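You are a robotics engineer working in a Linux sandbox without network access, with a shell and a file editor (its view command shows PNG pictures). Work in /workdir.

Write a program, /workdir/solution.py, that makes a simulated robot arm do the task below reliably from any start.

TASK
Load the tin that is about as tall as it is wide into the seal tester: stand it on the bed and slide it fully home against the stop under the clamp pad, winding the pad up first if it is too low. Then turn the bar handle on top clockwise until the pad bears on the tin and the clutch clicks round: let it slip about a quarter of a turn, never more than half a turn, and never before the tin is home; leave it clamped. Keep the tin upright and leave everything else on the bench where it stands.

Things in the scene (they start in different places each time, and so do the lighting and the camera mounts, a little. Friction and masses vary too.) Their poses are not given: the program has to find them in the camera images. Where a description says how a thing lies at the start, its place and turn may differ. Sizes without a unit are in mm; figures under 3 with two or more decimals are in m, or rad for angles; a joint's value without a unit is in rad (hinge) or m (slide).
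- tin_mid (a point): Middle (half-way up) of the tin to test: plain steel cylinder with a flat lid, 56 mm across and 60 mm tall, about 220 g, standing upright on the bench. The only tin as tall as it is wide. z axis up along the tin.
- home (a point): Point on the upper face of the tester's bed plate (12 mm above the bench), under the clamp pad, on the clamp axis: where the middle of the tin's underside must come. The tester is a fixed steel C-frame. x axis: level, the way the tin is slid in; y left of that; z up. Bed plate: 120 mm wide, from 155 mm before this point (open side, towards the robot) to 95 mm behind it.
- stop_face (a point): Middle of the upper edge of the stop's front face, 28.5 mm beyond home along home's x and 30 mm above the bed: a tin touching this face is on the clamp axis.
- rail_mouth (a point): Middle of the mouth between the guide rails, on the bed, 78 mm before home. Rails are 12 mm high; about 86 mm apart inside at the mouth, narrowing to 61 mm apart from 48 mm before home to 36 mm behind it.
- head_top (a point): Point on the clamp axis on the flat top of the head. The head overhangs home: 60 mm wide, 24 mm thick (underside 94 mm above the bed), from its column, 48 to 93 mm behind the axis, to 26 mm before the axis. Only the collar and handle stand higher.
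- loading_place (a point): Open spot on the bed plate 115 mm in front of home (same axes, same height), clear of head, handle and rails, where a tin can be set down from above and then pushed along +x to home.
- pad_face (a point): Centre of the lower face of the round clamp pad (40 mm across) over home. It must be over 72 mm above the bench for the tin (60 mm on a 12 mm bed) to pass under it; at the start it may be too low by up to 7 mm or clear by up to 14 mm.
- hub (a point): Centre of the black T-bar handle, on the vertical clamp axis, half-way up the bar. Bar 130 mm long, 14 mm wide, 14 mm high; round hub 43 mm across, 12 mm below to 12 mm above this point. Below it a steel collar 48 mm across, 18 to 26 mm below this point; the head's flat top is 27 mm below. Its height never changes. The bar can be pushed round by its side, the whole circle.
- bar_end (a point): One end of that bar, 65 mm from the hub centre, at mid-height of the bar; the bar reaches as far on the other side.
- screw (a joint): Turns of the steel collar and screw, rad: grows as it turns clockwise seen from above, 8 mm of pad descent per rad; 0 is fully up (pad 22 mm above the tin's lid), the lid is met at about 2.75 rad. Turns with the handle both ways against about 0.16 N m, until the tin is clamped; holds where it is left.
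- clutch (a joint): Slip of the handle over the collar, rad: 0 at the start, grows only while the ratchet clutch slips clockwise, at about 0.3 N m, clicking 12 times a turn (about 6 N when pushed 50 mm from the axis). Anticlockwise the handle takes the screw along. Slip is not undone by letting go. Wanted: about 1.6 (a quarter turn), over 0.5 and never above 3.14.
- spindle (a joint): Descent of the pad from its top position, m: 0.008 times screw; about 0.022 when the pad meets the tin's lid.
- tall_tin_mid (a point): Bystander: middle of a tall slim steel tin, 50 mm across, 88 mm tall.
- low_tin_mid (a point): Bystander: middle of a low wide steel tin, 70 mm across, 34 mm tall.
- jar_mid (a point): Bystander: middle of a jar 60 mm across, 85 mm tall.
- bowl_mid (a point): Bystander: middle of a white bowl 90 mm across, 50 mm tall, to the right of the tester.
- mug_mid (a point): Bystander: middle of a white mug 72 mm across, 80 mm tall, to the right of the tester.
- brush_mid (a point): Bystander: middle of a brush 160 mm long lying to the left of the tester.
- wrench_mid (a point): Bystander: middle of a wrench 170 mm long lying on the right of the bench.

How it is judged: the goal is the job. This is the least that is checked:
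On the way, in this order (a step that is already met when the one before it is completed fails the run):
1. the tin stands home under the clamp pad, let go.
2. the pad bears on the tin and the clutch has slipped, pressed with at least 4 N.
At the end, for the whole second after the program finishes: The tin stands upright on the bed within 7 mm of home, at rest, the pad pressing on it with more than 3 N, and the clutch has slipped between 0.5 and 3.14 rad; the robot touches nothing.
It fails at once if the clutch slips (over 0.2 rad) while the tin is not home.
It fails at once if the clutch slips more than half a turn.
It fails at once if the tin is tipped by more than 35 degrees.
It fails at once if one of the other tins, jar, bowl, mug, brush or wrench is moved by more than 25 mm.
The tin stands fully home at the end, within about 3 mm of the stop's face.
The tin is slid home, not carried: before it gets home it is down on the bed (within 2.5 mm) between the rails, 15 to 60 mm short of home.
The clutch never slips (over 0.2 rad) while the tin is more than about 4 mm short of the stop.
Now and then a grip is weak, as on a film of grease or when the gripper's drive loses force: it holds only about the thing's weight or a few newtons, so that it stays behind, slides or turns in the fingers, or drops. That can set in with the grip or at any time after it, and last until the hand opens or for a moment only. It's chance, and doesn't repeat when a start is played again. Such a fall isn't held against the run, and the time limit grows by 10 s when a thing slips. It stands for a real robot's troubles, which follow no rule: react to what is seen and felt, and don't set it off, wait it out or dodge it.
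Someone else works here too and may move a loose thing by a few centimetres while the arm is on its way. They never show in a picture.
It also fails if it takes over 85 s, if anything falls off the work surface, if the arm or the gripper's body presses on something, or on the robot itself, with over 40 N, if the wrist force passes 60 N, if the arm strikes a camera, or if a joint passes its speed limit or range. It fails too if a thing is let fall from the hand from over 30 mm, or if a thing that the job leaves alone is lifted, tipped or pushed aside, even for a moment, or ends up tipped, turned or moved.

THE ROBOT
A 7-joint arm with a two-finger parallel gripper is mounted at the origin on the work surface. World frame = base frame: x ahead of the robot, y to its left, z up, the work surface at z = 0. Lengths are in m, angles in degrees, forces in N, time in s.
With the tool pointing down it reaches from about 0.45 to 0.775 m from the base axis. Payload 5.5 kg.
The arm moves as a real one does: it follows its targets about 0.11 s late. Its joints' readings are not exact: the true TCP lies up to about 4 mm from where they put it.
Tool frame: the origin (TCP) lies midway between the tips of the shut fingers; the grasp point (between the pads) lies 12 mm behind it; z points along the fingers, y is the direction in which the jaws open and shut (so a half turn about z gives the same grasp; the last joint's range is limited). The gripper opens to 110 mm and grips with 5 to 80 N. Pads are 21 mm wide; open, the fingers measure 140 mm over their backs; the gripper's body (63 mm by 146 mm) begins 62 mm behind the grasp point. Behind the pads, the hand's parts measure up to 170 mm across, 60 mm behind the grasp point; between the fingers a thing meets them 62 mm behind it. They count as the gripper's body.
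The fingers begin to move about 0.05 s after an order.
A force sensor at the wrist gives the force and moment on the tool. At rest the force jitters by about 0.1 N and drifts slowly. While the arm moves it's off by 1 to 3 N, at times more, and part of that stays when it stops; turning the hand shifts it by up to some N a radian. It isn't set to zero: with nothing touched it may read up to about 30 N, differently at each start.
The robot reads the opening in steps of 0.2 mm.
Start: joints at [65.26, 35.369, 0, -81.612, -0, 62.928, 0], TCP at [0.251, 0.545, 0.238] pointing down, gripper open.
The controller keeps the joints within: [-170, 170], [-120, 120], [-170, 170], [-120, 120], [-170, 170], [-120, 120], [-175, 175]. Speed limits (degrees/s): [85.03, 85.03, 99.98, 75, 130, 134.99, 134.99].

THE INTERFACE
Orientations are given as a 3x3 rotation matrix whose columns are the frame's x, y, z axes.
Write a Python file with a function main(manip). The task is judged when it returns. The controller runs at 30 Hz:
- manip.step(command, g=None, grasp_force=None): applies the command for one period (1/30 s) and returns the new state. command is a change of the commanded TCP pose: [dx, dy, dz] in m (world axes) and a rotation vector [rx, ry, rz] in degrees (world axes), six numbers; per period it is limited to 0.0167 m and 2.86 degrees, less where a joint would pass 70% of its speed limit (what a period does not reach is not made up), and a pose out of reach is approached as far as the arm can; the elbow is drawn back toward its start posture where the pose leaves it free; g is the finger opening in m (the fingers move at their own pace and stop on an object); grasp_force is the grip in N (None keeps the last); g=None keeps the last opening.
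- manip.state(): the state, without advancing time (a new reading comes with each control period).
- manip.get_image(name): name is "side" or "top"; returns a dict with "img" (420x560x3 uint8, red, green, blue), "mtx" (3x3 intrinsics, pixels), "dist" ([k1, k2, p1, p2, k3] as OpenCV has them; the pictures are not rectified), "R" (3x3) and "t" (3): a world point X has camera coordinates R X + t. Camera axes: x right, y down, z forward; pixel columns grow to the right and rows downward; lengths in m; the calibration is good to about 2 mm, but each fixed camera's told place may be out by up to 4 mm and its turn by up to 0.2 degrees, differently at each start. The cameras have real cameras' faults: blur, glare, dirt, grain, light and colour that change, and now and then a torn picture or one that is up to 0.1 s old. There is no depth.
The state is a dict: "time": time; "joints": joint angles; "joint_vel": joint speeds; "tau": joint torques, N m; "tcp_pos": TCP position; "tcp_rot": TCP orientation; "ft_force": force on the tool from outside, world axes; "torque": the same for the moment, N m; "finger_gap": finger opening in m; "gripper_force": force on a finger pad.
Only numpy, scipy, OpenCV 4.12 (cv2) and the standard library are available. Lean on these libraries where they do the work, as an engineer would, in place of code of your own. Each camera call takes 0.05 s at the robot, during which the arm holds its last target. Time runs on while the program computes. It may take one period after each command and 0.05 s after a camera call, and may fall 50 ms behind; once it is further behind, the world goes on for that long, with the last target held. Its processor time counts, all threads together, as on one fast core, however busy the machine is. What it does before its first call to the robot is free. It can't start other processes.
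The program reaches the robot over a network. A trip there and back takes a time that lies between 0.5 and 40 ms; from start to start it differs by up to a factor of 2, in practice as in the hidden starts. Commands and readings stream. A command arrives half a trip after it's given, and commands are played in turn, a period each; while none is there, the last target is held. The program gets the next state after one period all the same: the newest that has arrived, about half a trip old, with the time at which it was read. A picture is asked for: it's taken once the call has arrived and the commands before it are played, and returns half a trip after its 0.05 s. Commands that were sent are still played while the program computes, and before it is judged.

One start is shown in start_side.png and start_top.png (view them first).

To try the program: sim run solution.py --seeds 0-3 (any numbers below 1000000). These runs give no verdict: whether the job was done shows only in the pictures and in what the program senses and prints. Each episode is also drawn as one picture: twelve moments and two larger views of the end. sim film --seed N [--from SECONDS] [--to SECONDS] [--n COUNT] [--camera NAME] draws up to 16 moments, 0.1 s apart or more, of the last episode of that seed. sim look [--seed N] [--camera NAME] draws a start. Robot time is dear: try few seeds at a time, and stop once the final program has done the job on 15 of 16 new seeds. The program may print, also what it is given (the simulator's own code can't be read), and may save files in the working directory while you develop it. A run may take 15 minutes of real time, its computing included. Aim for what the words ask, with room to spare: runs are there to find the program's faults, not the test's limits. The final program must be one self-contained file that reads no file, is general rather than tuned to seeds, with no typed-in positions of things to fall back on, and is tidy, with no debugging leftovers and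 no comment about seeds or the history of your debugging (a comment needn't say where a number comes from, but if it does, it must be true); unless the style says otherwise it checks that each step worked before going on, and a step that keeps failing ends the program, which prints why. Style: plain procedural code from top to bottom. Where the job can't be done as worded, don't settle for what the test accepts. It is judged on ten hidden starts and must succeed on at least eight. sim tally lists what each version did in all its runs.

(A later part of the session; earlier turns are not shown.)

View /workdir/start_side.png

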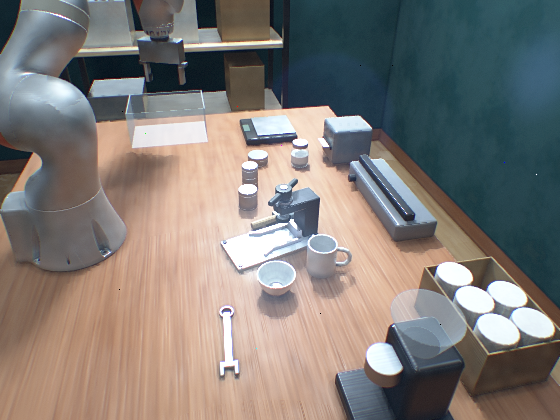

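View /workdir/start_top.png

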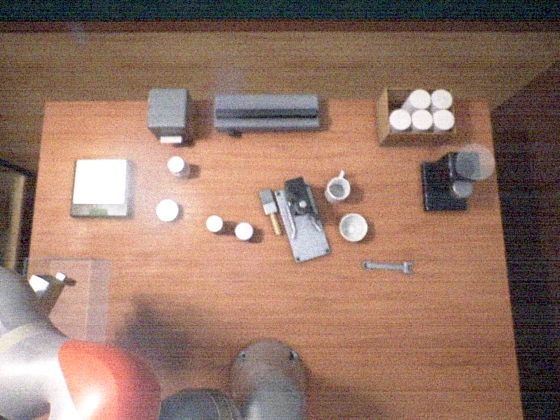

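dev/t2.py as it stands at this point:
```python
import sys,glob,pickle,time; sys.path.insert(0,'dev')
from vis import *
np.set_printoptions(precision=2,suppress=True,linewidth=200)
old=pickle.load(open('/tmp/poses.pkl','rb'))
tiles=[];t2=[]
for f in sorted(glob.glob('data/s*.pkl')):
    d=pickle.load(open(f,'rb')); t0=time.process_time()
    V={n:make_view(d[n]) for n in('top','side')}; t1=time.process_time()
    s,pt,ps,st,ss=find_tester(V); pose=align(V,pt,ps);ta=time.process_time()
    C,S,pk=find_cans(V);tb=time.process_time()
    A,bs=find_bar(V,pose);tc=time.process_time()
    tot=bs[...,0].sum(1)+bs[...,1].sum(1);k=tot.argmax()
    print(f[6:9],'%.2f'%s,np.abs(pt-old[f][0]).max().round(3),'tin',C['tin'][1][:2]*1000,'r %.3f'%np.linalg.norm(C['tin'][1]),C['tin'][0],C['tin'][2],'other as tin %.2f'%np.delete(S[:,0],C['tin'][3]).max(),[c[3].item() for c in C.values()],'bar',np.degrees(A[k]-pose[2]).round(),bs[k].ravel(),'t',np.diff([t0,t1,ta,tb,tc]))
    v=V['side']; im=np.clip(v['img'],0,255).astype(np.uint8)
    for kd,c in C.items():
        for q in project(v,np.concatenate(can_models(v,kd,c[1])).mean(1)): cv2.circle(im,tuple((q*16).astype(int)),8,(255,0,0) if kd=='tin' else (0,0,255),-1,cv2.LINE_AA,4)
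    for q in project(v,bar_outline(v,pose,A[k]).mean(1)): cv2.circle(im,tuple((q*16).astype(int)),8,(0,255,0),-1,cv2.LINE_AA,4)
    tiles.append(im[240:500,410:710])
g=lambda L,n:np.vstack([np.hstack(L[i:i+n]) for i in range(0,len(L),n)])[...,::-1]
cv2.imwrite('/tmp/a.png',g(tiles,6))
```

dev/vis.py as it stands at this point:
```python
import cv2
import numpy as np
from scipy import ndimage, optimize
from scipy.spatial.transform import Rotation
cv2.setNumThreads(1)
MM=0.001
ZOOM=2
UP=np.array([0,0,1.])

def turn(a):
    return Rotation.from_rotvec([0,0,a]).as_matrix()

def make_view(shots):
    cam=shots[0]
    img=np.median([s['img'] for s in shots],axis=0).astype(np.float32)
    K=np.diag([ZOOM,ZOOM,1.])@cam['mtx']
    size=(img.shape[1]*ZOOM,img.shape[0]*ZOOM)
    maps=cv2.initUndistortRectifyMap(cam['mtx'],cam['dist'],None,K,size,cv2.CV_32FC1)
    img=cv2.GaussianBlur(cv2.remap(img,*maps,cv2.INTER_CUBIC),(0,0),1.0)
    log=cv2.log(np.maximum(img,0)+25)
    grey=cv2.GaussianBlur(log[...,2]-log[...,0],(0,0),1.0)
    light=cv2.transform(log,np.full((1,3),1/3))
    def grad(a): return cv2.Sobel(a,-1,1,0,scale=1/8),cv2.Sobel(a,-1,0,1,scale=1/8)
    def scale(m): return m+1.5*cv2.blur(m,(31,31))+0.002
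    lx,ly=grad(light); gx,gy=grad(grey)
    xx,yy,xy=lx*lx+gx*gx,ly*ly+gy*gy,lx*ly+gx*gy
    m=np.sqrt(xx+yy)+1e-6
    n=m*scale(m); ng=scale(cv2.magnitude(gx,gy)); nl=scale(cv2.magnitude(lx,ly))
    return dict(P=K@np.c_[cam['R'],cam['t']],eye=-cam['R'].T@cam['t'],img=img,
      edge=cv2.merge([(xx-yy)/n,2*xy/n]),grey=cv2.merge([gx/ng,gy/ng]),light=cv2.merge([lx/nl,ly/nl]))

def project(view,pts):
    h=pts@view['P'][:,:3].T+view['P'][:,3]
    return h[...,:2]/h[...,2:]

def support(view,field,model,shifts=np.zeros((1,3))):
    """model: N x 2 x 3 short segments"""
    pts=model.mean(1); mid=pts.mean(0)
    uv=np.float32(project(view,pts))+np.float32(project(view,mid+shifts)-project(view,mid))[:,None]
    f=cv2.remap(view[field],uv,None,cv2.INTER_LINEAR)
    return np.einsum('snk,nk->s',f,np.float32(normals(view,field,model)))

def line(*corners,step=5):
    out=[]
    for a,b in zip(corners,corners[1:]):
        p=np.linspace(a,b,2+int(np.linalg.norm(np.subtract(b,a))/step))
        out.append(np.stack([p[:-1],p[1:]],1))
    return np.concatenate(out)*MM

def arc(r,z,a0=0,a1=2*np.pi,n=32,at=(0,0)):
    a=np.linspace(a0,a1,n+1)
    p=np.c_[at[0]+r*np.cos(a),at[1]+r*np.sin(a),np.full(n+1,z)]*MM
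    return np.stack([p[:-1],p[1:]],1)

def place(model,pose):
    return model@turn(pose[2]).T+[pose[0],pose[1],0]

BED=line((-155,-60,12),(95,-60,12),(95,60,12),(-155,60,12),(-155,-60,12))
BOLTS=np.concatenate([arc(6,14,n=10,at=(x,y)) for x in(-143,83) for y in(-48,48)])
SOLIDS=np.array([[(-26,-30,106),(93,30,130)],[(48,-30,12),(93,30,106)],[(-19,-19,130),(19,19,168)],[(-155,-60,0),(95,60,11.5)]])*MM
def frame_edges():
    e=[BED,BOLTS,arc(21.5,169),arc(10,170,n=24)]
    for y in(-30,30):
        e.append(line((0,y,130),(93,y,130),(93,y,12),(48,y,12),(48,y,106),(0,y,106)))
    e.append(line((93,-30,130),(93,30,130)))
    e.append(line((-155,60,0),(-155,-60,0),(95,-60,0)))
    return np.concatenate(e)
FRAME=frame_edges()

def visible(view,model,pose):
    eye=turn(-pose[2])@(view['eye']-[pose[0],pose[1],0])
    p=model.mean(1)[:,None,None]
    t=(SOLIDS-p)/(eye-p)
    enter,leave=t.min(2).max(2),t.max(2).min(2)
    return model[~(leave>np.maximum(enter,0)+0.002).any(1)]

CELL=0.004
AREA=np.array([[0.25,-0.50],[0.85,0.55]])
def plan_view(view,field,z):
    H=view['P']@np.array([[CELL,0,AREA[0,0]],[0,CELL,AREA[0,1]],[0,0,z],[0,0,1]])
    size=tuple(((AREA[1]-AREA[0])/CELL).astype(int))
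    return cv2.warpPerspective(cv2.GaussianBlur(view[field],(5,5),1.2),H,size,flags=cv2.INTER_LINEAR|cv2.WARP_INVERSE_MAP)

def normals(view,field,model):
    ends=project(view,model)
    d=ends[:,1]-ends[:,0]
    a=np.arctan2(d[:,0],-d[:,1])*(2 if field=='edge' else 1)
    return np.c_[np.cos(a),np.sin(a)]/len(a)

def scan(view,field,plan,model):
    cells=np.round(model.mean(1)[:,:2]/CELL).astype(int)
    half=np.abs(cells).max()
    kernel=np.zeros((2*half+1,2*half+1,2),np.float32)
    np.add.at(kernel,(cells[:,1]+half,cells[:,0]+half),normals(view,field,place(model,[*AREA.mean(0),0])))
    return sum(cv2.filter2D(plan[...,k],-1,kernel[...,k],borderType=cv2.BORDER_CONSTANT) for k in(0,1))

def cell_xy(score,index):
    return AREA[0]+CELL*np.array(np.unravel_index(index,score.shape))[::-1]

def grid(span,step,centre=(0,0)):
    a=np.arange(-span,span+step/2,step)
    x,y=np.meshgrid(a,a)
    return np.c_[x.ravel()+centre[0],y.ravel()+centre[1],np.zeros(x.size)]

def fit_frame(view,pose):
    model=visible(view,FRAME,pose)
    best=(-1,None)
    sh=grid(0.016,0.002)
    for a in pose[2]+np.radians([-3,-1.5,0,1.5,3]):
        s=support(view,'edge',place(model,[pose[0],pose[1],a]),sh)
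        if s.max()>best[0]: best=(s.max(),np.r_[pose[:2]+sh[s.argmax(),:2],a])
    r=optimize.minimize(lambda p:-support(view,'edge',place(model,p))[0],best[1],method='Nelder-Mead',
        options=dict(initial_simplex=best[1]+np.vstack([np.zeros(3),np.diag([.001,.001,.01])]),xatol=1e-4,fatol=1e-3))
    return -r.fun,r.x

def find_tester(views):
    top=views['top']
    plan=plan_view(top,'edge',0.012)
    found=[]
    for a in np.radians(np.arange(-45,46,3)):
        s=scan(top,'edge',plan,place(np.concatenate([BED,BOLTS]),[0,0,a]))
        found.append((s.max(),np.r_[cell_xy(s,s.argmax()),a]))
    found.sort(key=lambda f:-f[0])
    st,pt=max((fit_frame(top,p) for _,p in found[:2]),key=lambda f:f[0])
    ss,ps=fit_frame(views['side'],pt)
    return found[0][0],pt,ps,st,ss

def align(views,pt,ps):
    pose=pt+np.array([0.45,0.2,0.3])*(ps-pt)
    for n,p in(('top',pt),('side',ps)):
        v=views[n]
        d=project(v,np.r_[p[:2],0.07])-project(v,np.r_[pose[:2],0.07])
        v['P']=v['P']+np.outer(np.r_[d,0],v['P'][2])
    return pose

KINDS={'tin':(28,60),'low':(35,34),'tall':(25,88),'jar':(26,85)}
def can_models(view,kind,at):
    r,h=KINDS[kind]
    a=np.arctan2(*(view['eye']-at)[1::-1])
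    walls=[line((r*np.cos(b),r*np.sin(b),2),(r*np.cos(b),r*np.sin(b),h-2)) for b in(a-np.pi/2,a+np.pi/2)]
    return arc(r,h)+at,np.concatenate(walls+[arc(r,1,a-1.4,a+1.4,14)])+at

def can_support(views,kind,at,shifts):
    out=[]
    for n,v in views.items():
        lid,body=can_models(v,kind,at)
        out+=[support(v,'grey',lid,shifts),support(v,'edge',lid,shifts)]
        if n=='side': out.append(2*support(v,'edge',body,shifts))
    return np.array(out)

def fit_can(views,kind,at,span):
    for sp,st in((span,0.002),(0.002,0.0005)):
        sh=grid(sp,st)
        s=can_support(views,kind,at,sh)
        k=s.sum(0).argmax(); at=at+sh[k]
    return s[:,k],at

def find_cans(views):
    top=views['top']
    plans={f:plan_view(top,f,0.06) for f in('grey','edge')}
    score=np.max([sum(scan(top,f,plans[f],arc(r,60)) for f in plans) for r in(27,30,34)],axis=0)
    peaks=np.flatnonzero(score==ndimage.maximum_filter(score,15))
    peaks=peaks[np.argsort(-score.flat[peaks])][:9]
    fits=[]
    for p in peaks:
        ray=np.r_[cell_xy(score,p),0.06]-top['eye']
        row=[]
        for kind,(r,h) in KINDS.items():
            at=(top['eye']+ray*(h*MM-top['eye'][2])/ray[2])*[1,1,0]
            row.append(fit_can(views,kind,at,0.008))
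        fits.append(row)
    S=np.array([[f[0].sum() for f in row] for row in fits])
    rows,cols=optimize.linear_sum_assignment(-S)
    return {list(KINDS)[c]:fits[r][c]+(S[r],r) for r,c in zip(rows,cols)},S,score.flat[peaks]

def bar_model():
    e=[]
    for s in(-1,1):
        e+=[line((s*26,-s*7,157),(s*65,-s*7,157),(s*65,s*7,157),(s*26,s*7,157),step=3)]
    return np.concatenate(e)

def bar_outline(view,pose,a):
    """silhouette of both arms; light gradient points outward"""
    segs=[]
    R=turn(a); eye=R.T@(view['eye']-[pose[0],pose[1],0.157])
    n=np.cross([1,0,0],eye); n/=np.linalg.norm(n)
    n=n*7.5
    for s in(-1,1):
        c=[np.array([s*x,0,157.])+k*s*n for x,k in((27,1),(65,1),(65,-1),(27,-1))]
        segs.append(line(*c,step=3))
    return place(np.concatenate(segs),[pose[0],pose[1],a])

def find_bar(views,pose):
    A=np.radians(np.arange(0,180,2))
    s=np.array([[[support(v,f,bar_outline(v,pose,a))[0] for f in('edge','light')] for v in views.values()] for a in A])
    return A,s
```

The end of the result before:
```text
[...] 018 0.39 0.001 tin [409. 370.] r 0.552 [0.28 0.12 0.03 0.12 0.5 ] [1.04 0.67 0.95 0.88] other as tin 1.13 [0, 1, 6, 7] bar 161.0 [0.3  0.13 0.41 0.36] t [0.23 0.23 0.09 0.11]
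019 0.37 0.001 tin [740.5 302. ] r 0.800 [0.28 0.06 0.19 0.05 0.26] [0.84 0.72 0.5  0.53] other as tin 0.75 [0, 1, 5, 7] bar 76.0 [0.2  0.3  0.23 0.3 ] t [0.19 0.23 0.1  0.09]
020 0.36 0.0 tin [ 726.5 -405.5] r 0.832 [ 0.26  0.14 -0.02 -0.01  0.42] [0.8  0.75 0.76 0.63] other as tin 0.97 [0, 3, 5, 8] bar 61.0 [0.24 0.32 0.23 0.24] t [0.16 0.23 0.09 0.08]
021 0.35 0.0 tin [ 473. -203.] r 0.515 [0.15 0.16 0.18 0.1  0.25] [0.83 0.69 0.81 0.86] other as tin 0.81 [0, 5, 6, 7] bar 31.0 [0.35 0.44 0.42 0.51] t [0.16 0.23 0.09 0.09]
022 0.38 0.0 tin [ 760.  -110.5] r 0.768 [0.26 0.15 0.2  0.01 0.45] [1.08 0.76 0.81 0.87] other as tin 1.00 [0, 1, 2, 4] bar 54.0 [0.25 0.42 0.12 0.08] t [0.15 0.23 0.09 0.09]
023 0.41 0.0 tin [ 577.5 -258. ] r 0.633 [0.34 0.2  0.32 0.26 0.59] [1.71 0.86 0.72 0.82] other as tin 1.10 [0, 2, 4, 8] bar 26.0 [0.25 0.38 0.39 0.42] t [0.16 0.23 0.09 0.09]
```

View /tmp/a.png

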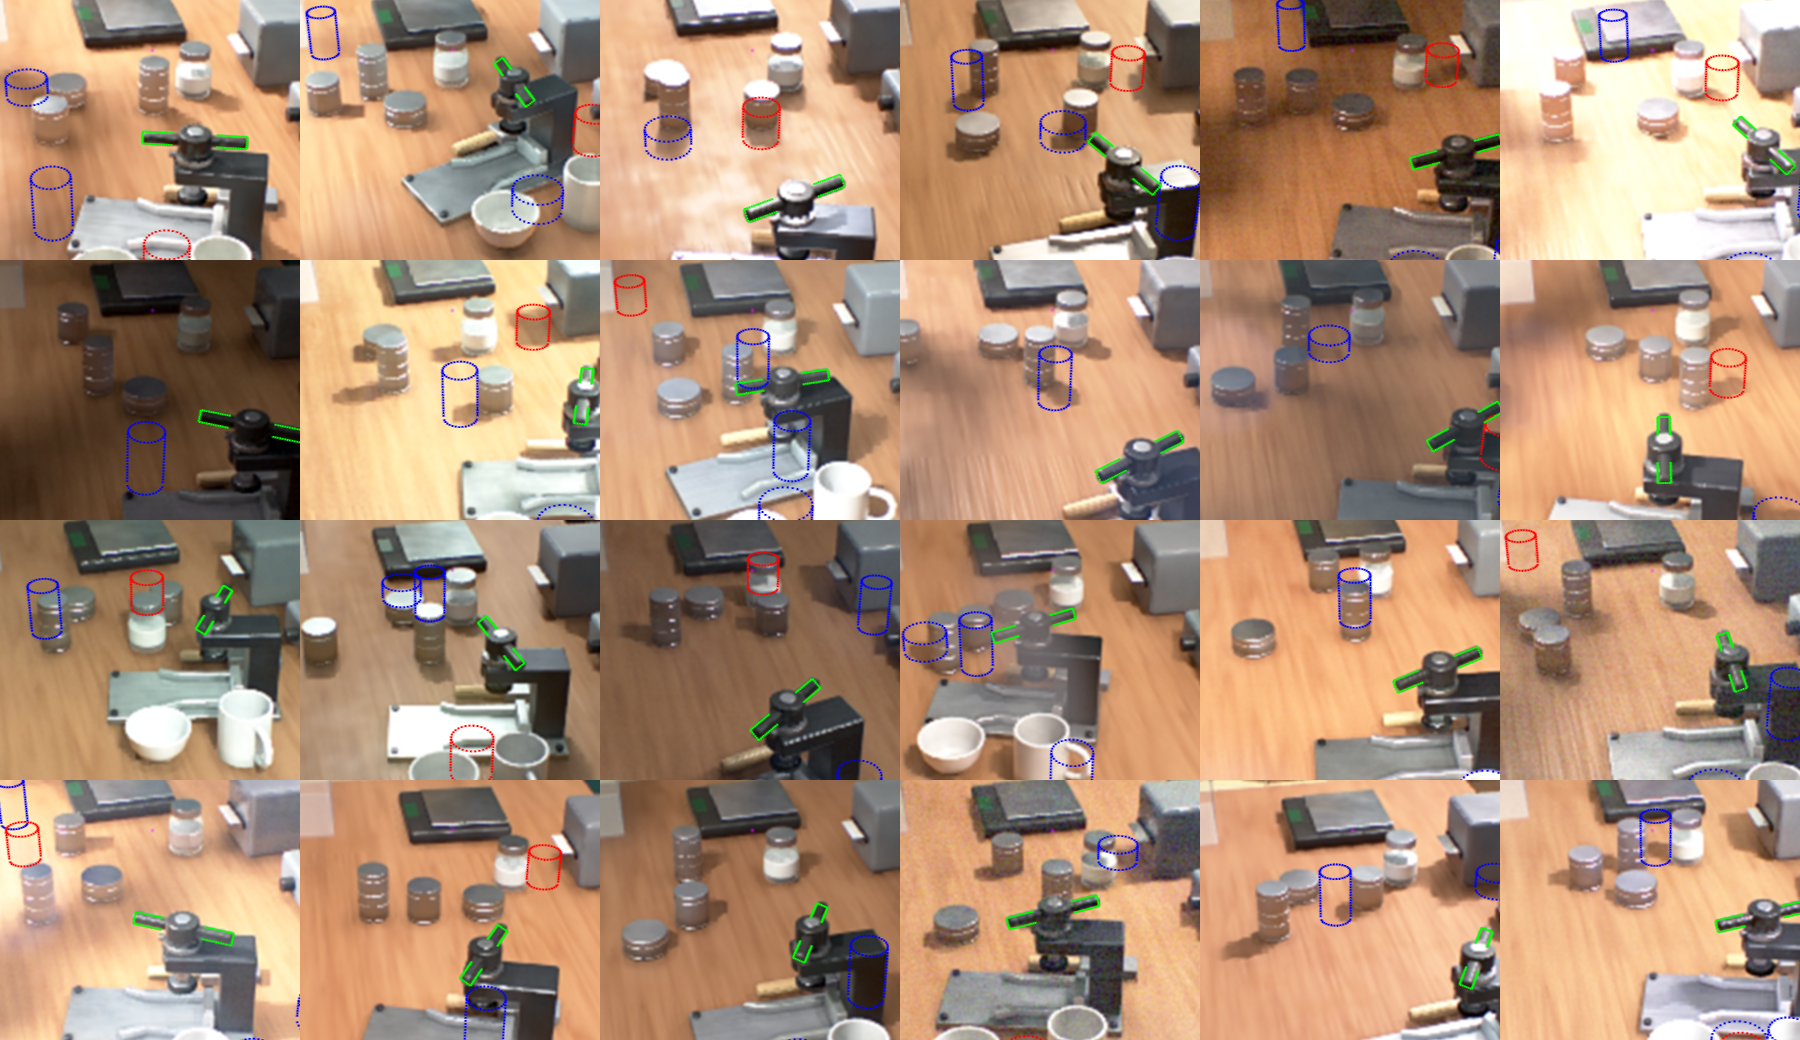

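```bash
cd /workdir; sed -i 's/log\[...,2\]-log\[...,0\]/log[...,0]-log[...,2]/' dev/vis.py; python3 dev/t2.py | cut -c1-150
cat > dev/t3.py <<'E'
import sys,glob,pickle,time; sys.path.insert(0,'dev')
from vis import *
np.set_printoptions(precision=2,suppress=True,linewidth=200)
tiles=[]
for f in sorted(glob.glob('data/s*.pkl')):
    d=pickle.load(open(f,'rb'))
    V={n:make_view(d[n]) for n in('top','side')}
    s,pt,ps,st,ss=find_tester(V); pose=align(V,pt,ps)
    A,bs=find_bar(V,pose); bar=np.degrees(A[bs.sum((1,2)).argmax()]-pose[2])
    v=V['side']; at=np.r_[pose[:2],0]
    a=np.arctan2(*(v['eye']-at)[1::-1])
    r=20
    m=np.concatenate([arc(r,0,a-1.5,a+1.5,20)])+at
    Z=np.arange(55,100,.5)
    s=support(v,'light',m,np.outer(Z*MM,UP)); z=Z[s.argmax()]
    guess=94-8*np.radians((180-bar-50)%180+50)
    pk=[(Z[i].item(),round(s[i].item(),2)) for i in range(1,len(Z)-1) if s[i]>max(s[i-1],s[i+1]) and s[i]>.1]
    print(f[6:9],'bar %.0f z %.1f  from bar %.1f diff %.1f'%(bar,z,guess,z-guess),pk)
    c=project(v,at+[0,0,.09]).astype(int);k=4;h=37
    im=cv2.resize(np.clip(v['img'][c[1]-h:c[1]+h,c[0]-h:c[0]+h],0,255).astype(np.uint8),None,fx=k,fy=k,interpolation=cv2.INTER_CUBIC)
    for q in project(v,m.mean(1)+z*MM*UP): cv2.circle(im,tuple((((q-c+h+.5)*k-.5)*16).astype(int)),12,(255,0,0),-1,cv2.LINE_AA,4)
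    tiles.append(im)
g=lambda L,n:np.vstack([np.hstack(L[i:i+n]) for i in range(0,len(L),n)])[...,::-1]
cv2.imwrite('/tmp/b.png',g(tiles,6))
E
python3 dev/t3.py
```

View /tmp/a.png

View /tmp/b.png

```text
000 0.36 0.001 tin [428.5 169.5] r 0.461 [0.58 0.64 0.67 0.62 0.62] [3.14 1.44 1.38 1.52] other as tin 1.63 [0, 1, 2, 3] bar 183.0 [0.26 0.16 0.51 0.4
001 0.38 0.004 tin [385. 287.] r 0.480 [0.58 0.64 0.67 0.59 1.02] [3.5  1.72 1.58 1.84] other as tin 2.05 [0, 1, 2, 3] bar 76.0 [0.2  0.35 0.14 0.25] 
002 0.33 0.001 tin [616. 151.] r 0.634 [0.6  0.53 0.5  0.59 0.9 ] [3.13 1.27 1.45 1.62] other as tin 1.57 [0, 1, 2, 3] bar 35.0 [0.18 0.17 0.42 0.43] 
003 0.35 0.0 tin [622. 164.] r 0.643 [0.63 0.61 0.61 0.62 0.82] [3.28 1.6  1.29 1.45] other as tin 1.86 [0, 1, 2, 3] bar 106.0 [0.23 0.38 0.28 0.38] t
004 0.39 0.0 tin [479.5 253. ] r 0.542 [0.6  0.56 0.53 0.46 0.52] [2.66 1.36 1.32 1.44] other as tin 1.47 [0, 1, 2, 3] bar 33.0 [0.22 0.29 0.44 0.56] 
005 0.36 0.0 tin [479. 397.] r 0.622 [0.52 0.56 0.41 0.33 0.58] [2.4  0.84 1.13 1.31] other as tin 1.33 [0, 1, 2, 3] bar 111.0 [0.12 0.19 0.21 0.29] t
006 0.37 0.001 tin [461.5 386. ] r 0.602 [0.6  0.58 0.58 0.45 0.73] [2.94 1.39 1.55 1.66] other as tin 2.04 [0, 1, 2, 3] bar 157.0 [0.24 0.22 0.46 0.3
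007 0.34 0.0 tin [617.   82.5] r 0.622 [0.64 0.66 0.66 0.59 0.86] [3.41 1.6  1.34 1.57] other as tin 1.79 [0, 1, 2, 3] bar 77.0 [ 0.25  0.42  0.2  -0.
008 0.38 0.0 tin [461.  316.5] r 0.559 [0.58 0.59 0.62 0.56 0.96] [3.32 1.8  1.65 1.76] other as tin 1.68 [0, 1, 2, 3] bar -5.0 [0.34 0.22 0.4  0.27] 
009 0.36 0.0 tin [366.5 309.5] r 0.480 [0.61 0.63 0.68 0.59 0.48] [2.99 1.32 1.42 1.6 ] other as tin 1.66 [0, 1, 2, 3] bar 17.0 [ 0.22 -0.05  0.46  0.
010 0.39 0.0 tin [492.  194.5] r 0.529 [0.65 0.63 0.64 0.54 1.16] [3.62 1.68 1.95 2.13] other as tin 1.74 [0, 1, 2, 3] bar 47.0 [0.17 0.3  0.46 0.58] 
011 0.34 0.001 tin [560.  219.5] r 0.601 [0.61 0.63 0.62 0.58 0.96] [3.39 1.97 1.62 1.79] other as tin 1.73 [0, 1, 2, 8] bar 99.0 [0.13 0.15 0.08 0.14
012 0.36 0.0 tin [638.  271.5] r 0.693 [0.61 0.66 0.51 0.4  0.32] [2.49 0.96 1.06 1.15] other as tin 1.97 [0, 1, 2, 3] bar 69.0 [0.1  0.26 0.16 0.25] 
013 0.35 0.001 tin [381.  222.5] r 0.441 [0.52 0.65 0.69 0.67 1.  ] [3.52 1.63 1.31 1.66] other as tin 1.86 [0, 1, 4, 8] bar 108.0 [0.19 0.33 0.17 0.2
014 0.37 0.001 tin [636.  241.5] r 0.680 [0.6  0.66 0.5  0.45 0.82] [3.03 1.49 1.48 1.66] other as tin 2.02 [0, 1, 2, 3] bar 28.0 [0.15 0.18 0.41 0.51
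015 0.38 0.0 tin [480.  231.5] r 0.533 [0.6  0.67 0.54 0.46 0.53] [2.82 1.08 1.47 1.51] other as tin 1.83 [0, 1, 2, 3] bar 39.0 [0.28 0.31 0.38 0.46] 
016 0.40 0.001 tin [540.  358.5] r 0.648 [0.58 0.54 0.33 0.26 0.9 ] [2.63 1.64 1.76 1.83] other as tin 1.92 [0, 1, 2, 3] bar 31.0 [0.24 0.3  0.48 0.58
017 0.34 0.0 tin [420.  137.5] r 0.442 [0.63 0.64 0.54 0.48 0.7 ] [2.99 1.39 1.54 1.76] other as tin 1.88 [0, 1, 2, 3] bar 90.0 [0.24 0.37 0.2  0.09] 
018 0.39 0.001 tin [492.5 378.5] r 0.621 [0.58 0.56 0.46 0.41 0.78] [2.8  1.71 1.37 1.57] other as tin 1.87 [0, 1, 2, 3] bar 161.0 [0.3  0.13 0.41 0.3
019 0.37 0.001 tin [513.5 209.5] r 0.555 [0.61 0.64 0.69 0.62 1.22] [3.77 1.75 1.79 1.97] other as tin 2.23 [0, 1, 2, 3] bar 76.0 [0.2  0.3  0.23 0.3 
020 0.36 0.0 tin [462.5 172.5] r 0.494 [0.58 0.63 0.62 0.48 0.96] [3.27 1.79 1.81 1.85] other as tin 2.00 [0, 1, 2, 3] bar 61.0 [0.24 0.32 0.23 0.24] 
021 0.35 0.0 tin [545.5 347. ] r 0.647 [0.63 0.65 0.46 0.41 0.89] [3.05 1.45 1.45 1.59] other as tin 1.28 [0, 1, 2, 3] bar 31.0 [0.35 0.44 0.42 0.51] 
022 0.38 0.0 tin [613. 246.] r 0.661 [0.52 0.52 0.59 0.54 0.87] [3.03 1.61 1.33 1.42] other as tin 2.06 [0, 1, 2, 3] bar 54.0 [0.25 0.42 0.12 0.08] t 
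023 0.41 0.0 tin [455. 254.] r 0.521 [0.6  0.65 0.61 0.58 0.85] [3.3  1.46 1.45 1.64] other as tin 1.79 [0, 1, 2, 3] bar 26.0 [0.25 0.38 0.39 0.42] t 
000 bar 183 z 69.5  from bar 69.3 diff 0.2 [(69.5, 0.57)]
001 bar 76 z 83.0  from bar 79.5 diff 3.5 [(83.0, 0.69)]
002 bar 35 z 76.5  from bar 73.7 diff 2.8 [(76.5, 0.68), (99.0, 0.23)]
003 bar 106 z 85.5  from bar 83.7 diff 1.8 [(76.0, 0.29), (77.0, 0.29), (85.5, 0.52)]
004 bar 33 z 76.5  from bar 73.5 diff 3.0 [(76.5, 0.59), (92.0, 0.24)]
005 bar 111 z 87.5  from bar 84.4 diff 3.1 [(70.5, 0.33), (87.5, 0.63)]
006 bar 157 z 69.0  from bar 65.7 diff 3.3 [(69.0, 0.56)]
007 bar 77 z 82.5  from bar 79.6 diff 2.9 [(69.0, 0.31), (70.5, 0.31), (82.5, 0.6)]
008 bar -5 z 70.5  from bar 68.1 diff 2.4 [(70.5, 0.51)]
009 bar 17 z 72.5  from bar 71.2 diff 1.3 [(56.0, 0.1), (57.5, 0.1), (72.5, 0.6)]
010 bar 47 z 78.0  from bar 75.4 diff 2.6 [(78.0, 0.53)]
011 bar 99 z 85.0  from bar 82.7 diff 2.3 [(73.0, 0.18), (85.0, 0.6)]
012 bar 69 z 62.5  from bar 78.5 diff -16.0 [(62.5, 0.44), (75.0, 0.19), (85.5, 0.27)]
013 bar 108 z 87.0  from bar 83.9 diff 3.1 [(66.5, 0.36), (87.0, 0.65)]
014 bar 28 z 76.0  from bar 72.7 diff 3.3 [(57.5, 0.12), (76.0, 0.58), (90.0, 0.11)]
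015 bar 39 z 77.0  from bar 74.2 diff 2.8 [(59.0, 0.27), (77.0, 0.46)]
016 bar 31 z 79.5  from bar 73.1 diff 6.4 [(65.5, 0.27), (72.5, 0.21), (79.5, 0.32), (90.5, 0.24)]
017 bar 90 z 83.5  from bar 81.4 diff 2.1 [(68.0, 0.3), (83.5, 0.58)]
018 bar 161 z 69.0  from bar 66.2 diff 2.8 [(69.0, 0.66)]
019 bar 76 z 67.5  from bar 79.4 diff -11.9 [(67.5, 0.36), (78.5, 0.22), (87.0, 0.36)]
020 bar 61 z 82.5  from bar 77.4 diff 5.1 [(82.5, 0.49)]
021 bar 31 z 75.0  from bar 73.2 diff 1.8 [(65.0, 0.11), (75.0, 0.55), (88.5, 0.17)]
022 bar 54 z 79.5  from bar 76.4 diff 3.1 [(79.5, 0.65)]
023 bar 26 z 76.5  from bar 72.5 diff 4.0 [(76.5, 0.72)]
```

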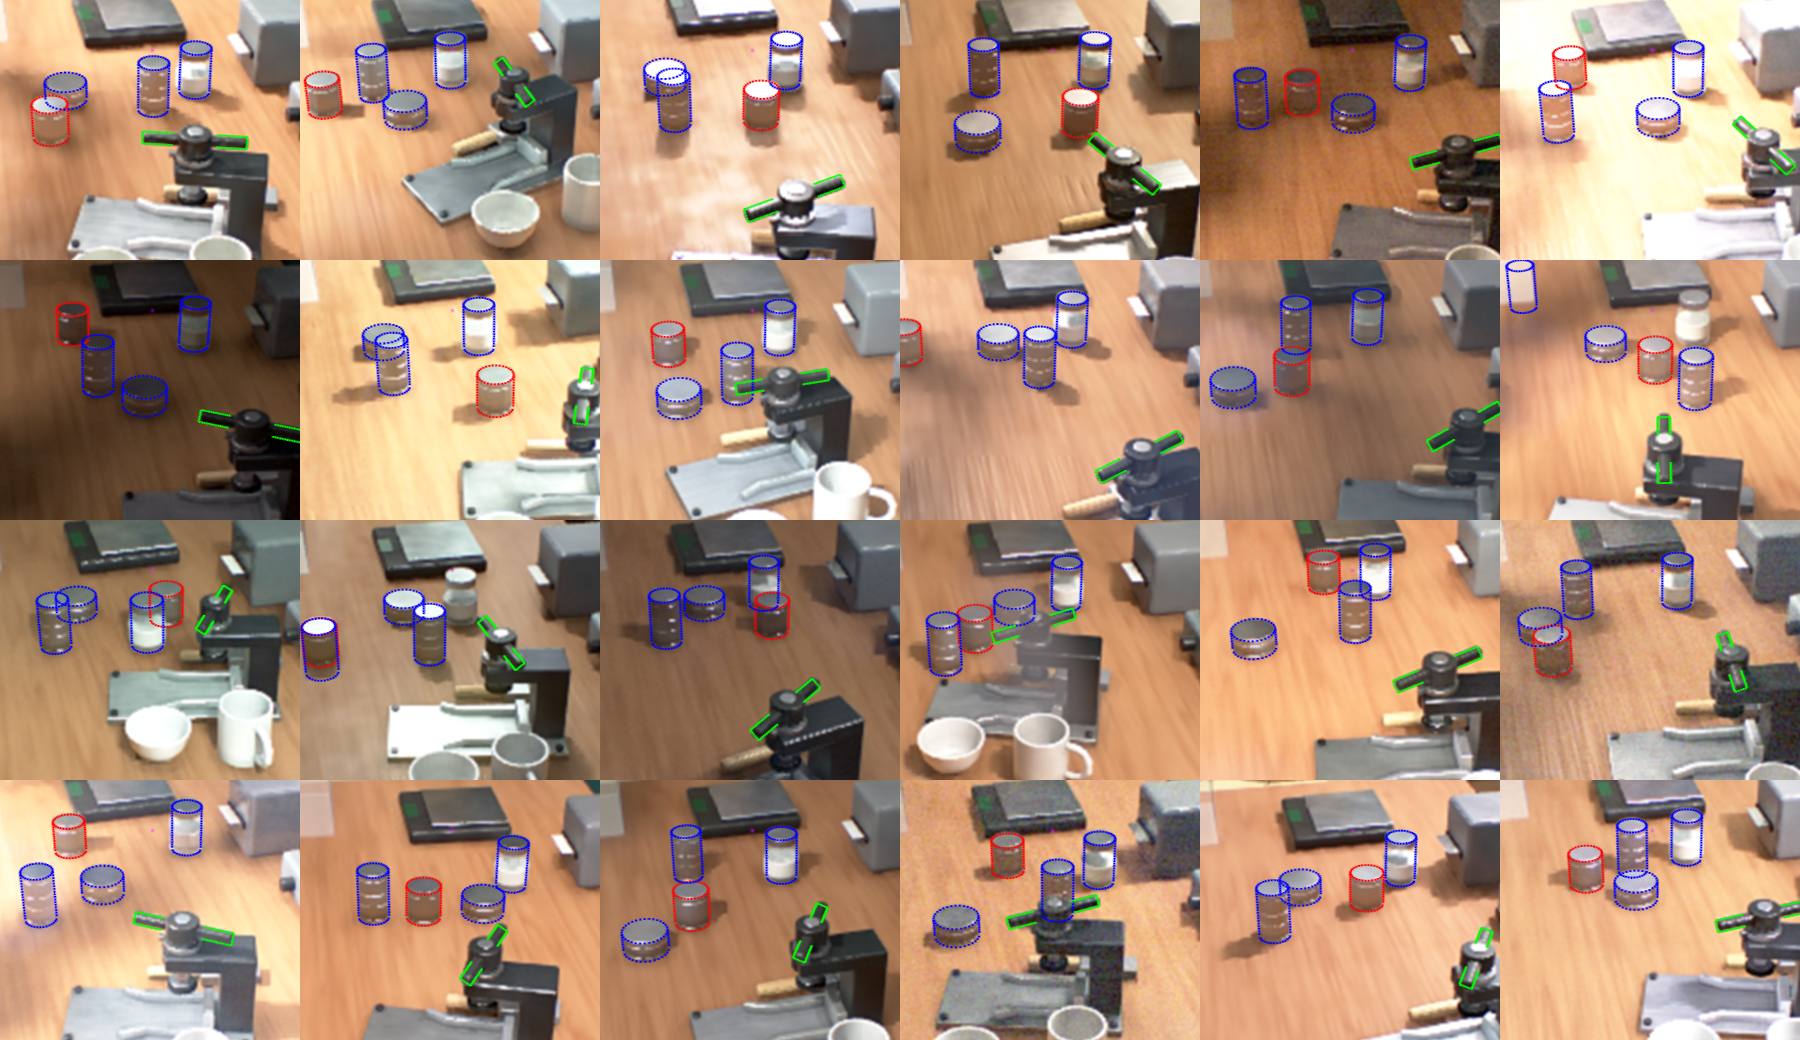

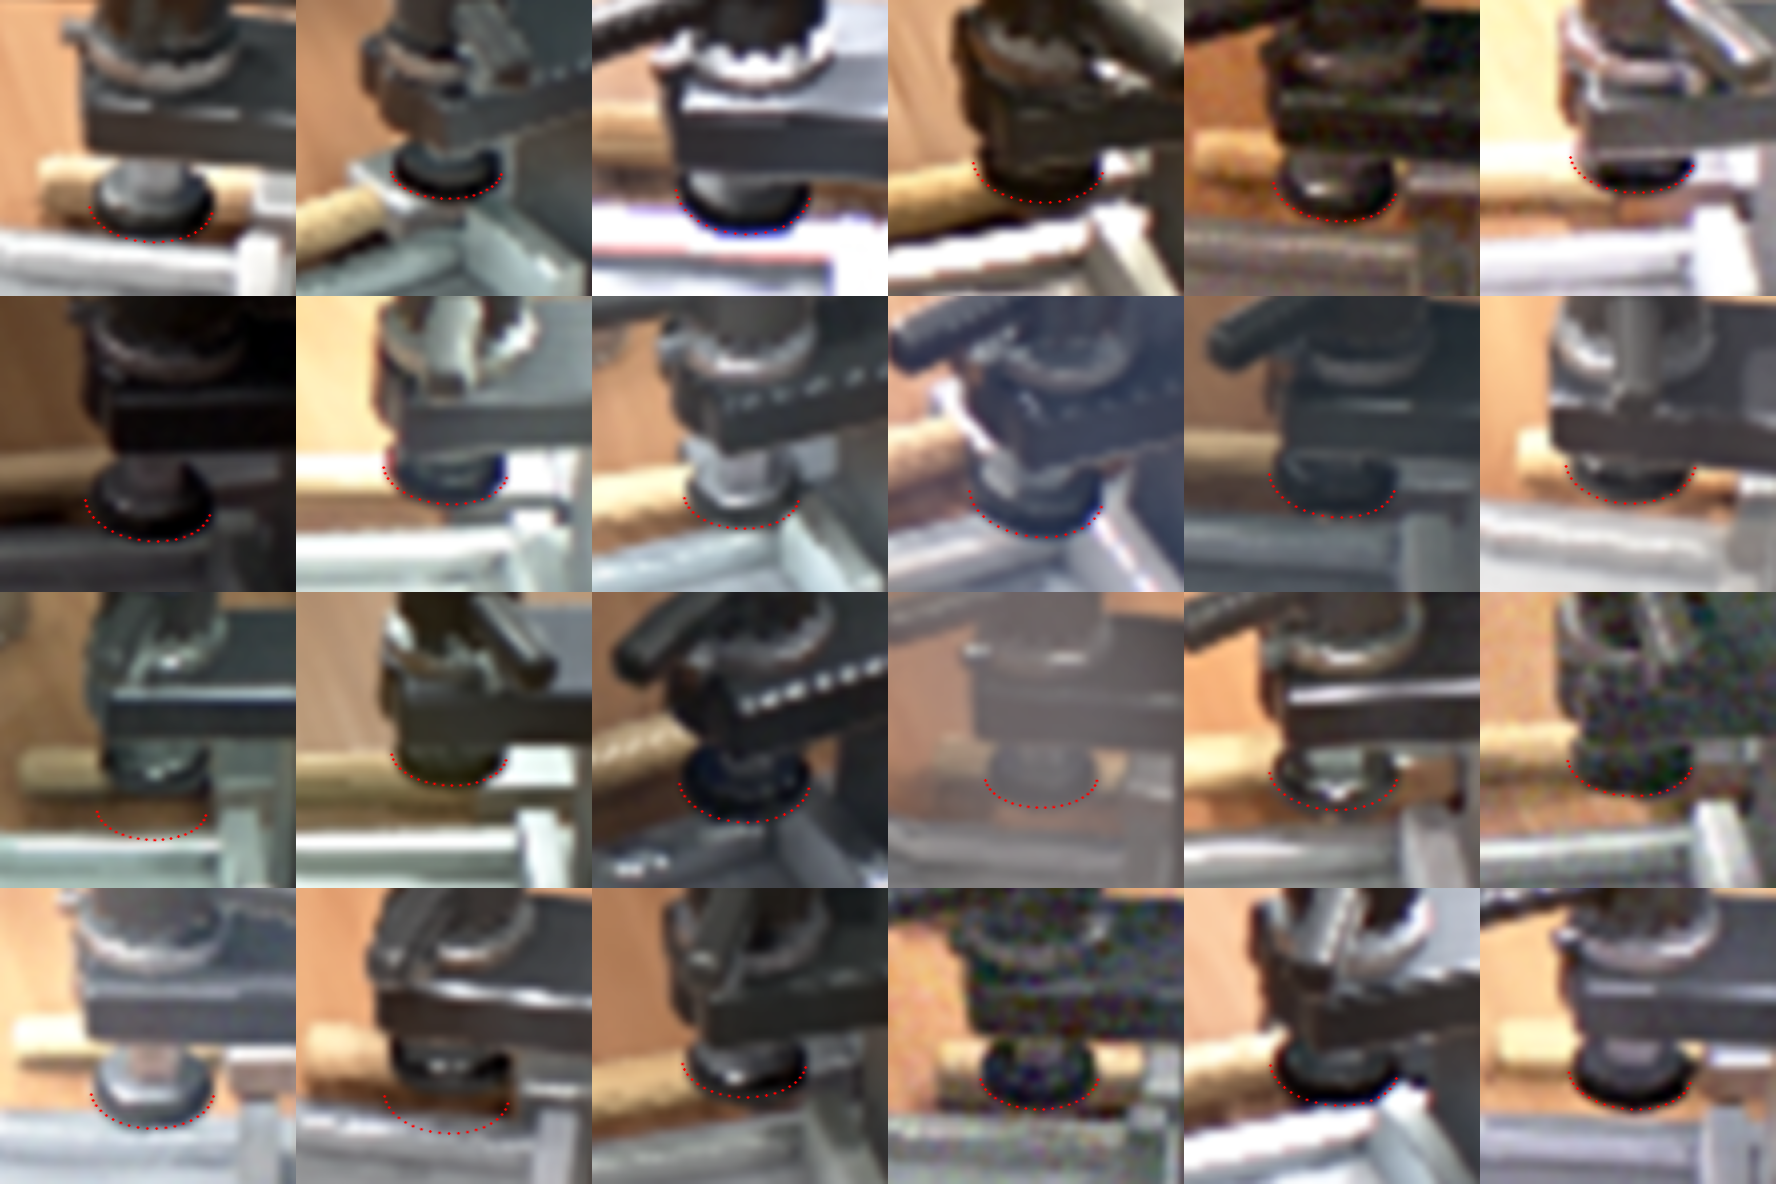

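```bash
cd /workdir; cat > dev/t4.py <<'E'
import sys,glob,pickle,time; sys.path.insert(0,'dev')
from vis import *
T=[]
for f in('data/s005.pkl','data/s012.pkl'):
    d=pickle.load(open(f,'rb')); v=make_view(d['top']); 
    H=v['P']@np.array([[0,-.001,.95],[-.001,0,.65],[0,0,0.02],[0,0,1]])
    im=np.clip(cv2.warpPerspective(v['img'],H,(900,700),flags=cv2.INTER_CUBIC|cv2.WARP_INVERSE_MAP),0,255).astype(np.uint8)
    for x in range(300,950,100): cv2.line(im,(0,950-x),(900,950-x),(0,0,255)); cv2.putText(im,str(x),(0,950-x),0,.5,(0,0,255))
    for y in range(-200,650,100): cv2.line(im,(650-y,0),(650-y,700),(0,0,255)); cv2.putText(im,str(y),(650-y,690),0,.5,(0,0,255))
    T.append(im)
d=pickle.load(open('data/s001.pkl','rb'))
im=np.median([x['img'] for x in d['side']],0).astype(np.uint8)
cv2.imwrite('/tmp/a.png',np.vstack([np.hstack(T),cv2.resize(im[0:170,100:400],(1800,1020),interpolation=cv2.INTER_CUBIC)])[...,::-1])
E
python3 dev/t4.py
```

View /tmp/a.png

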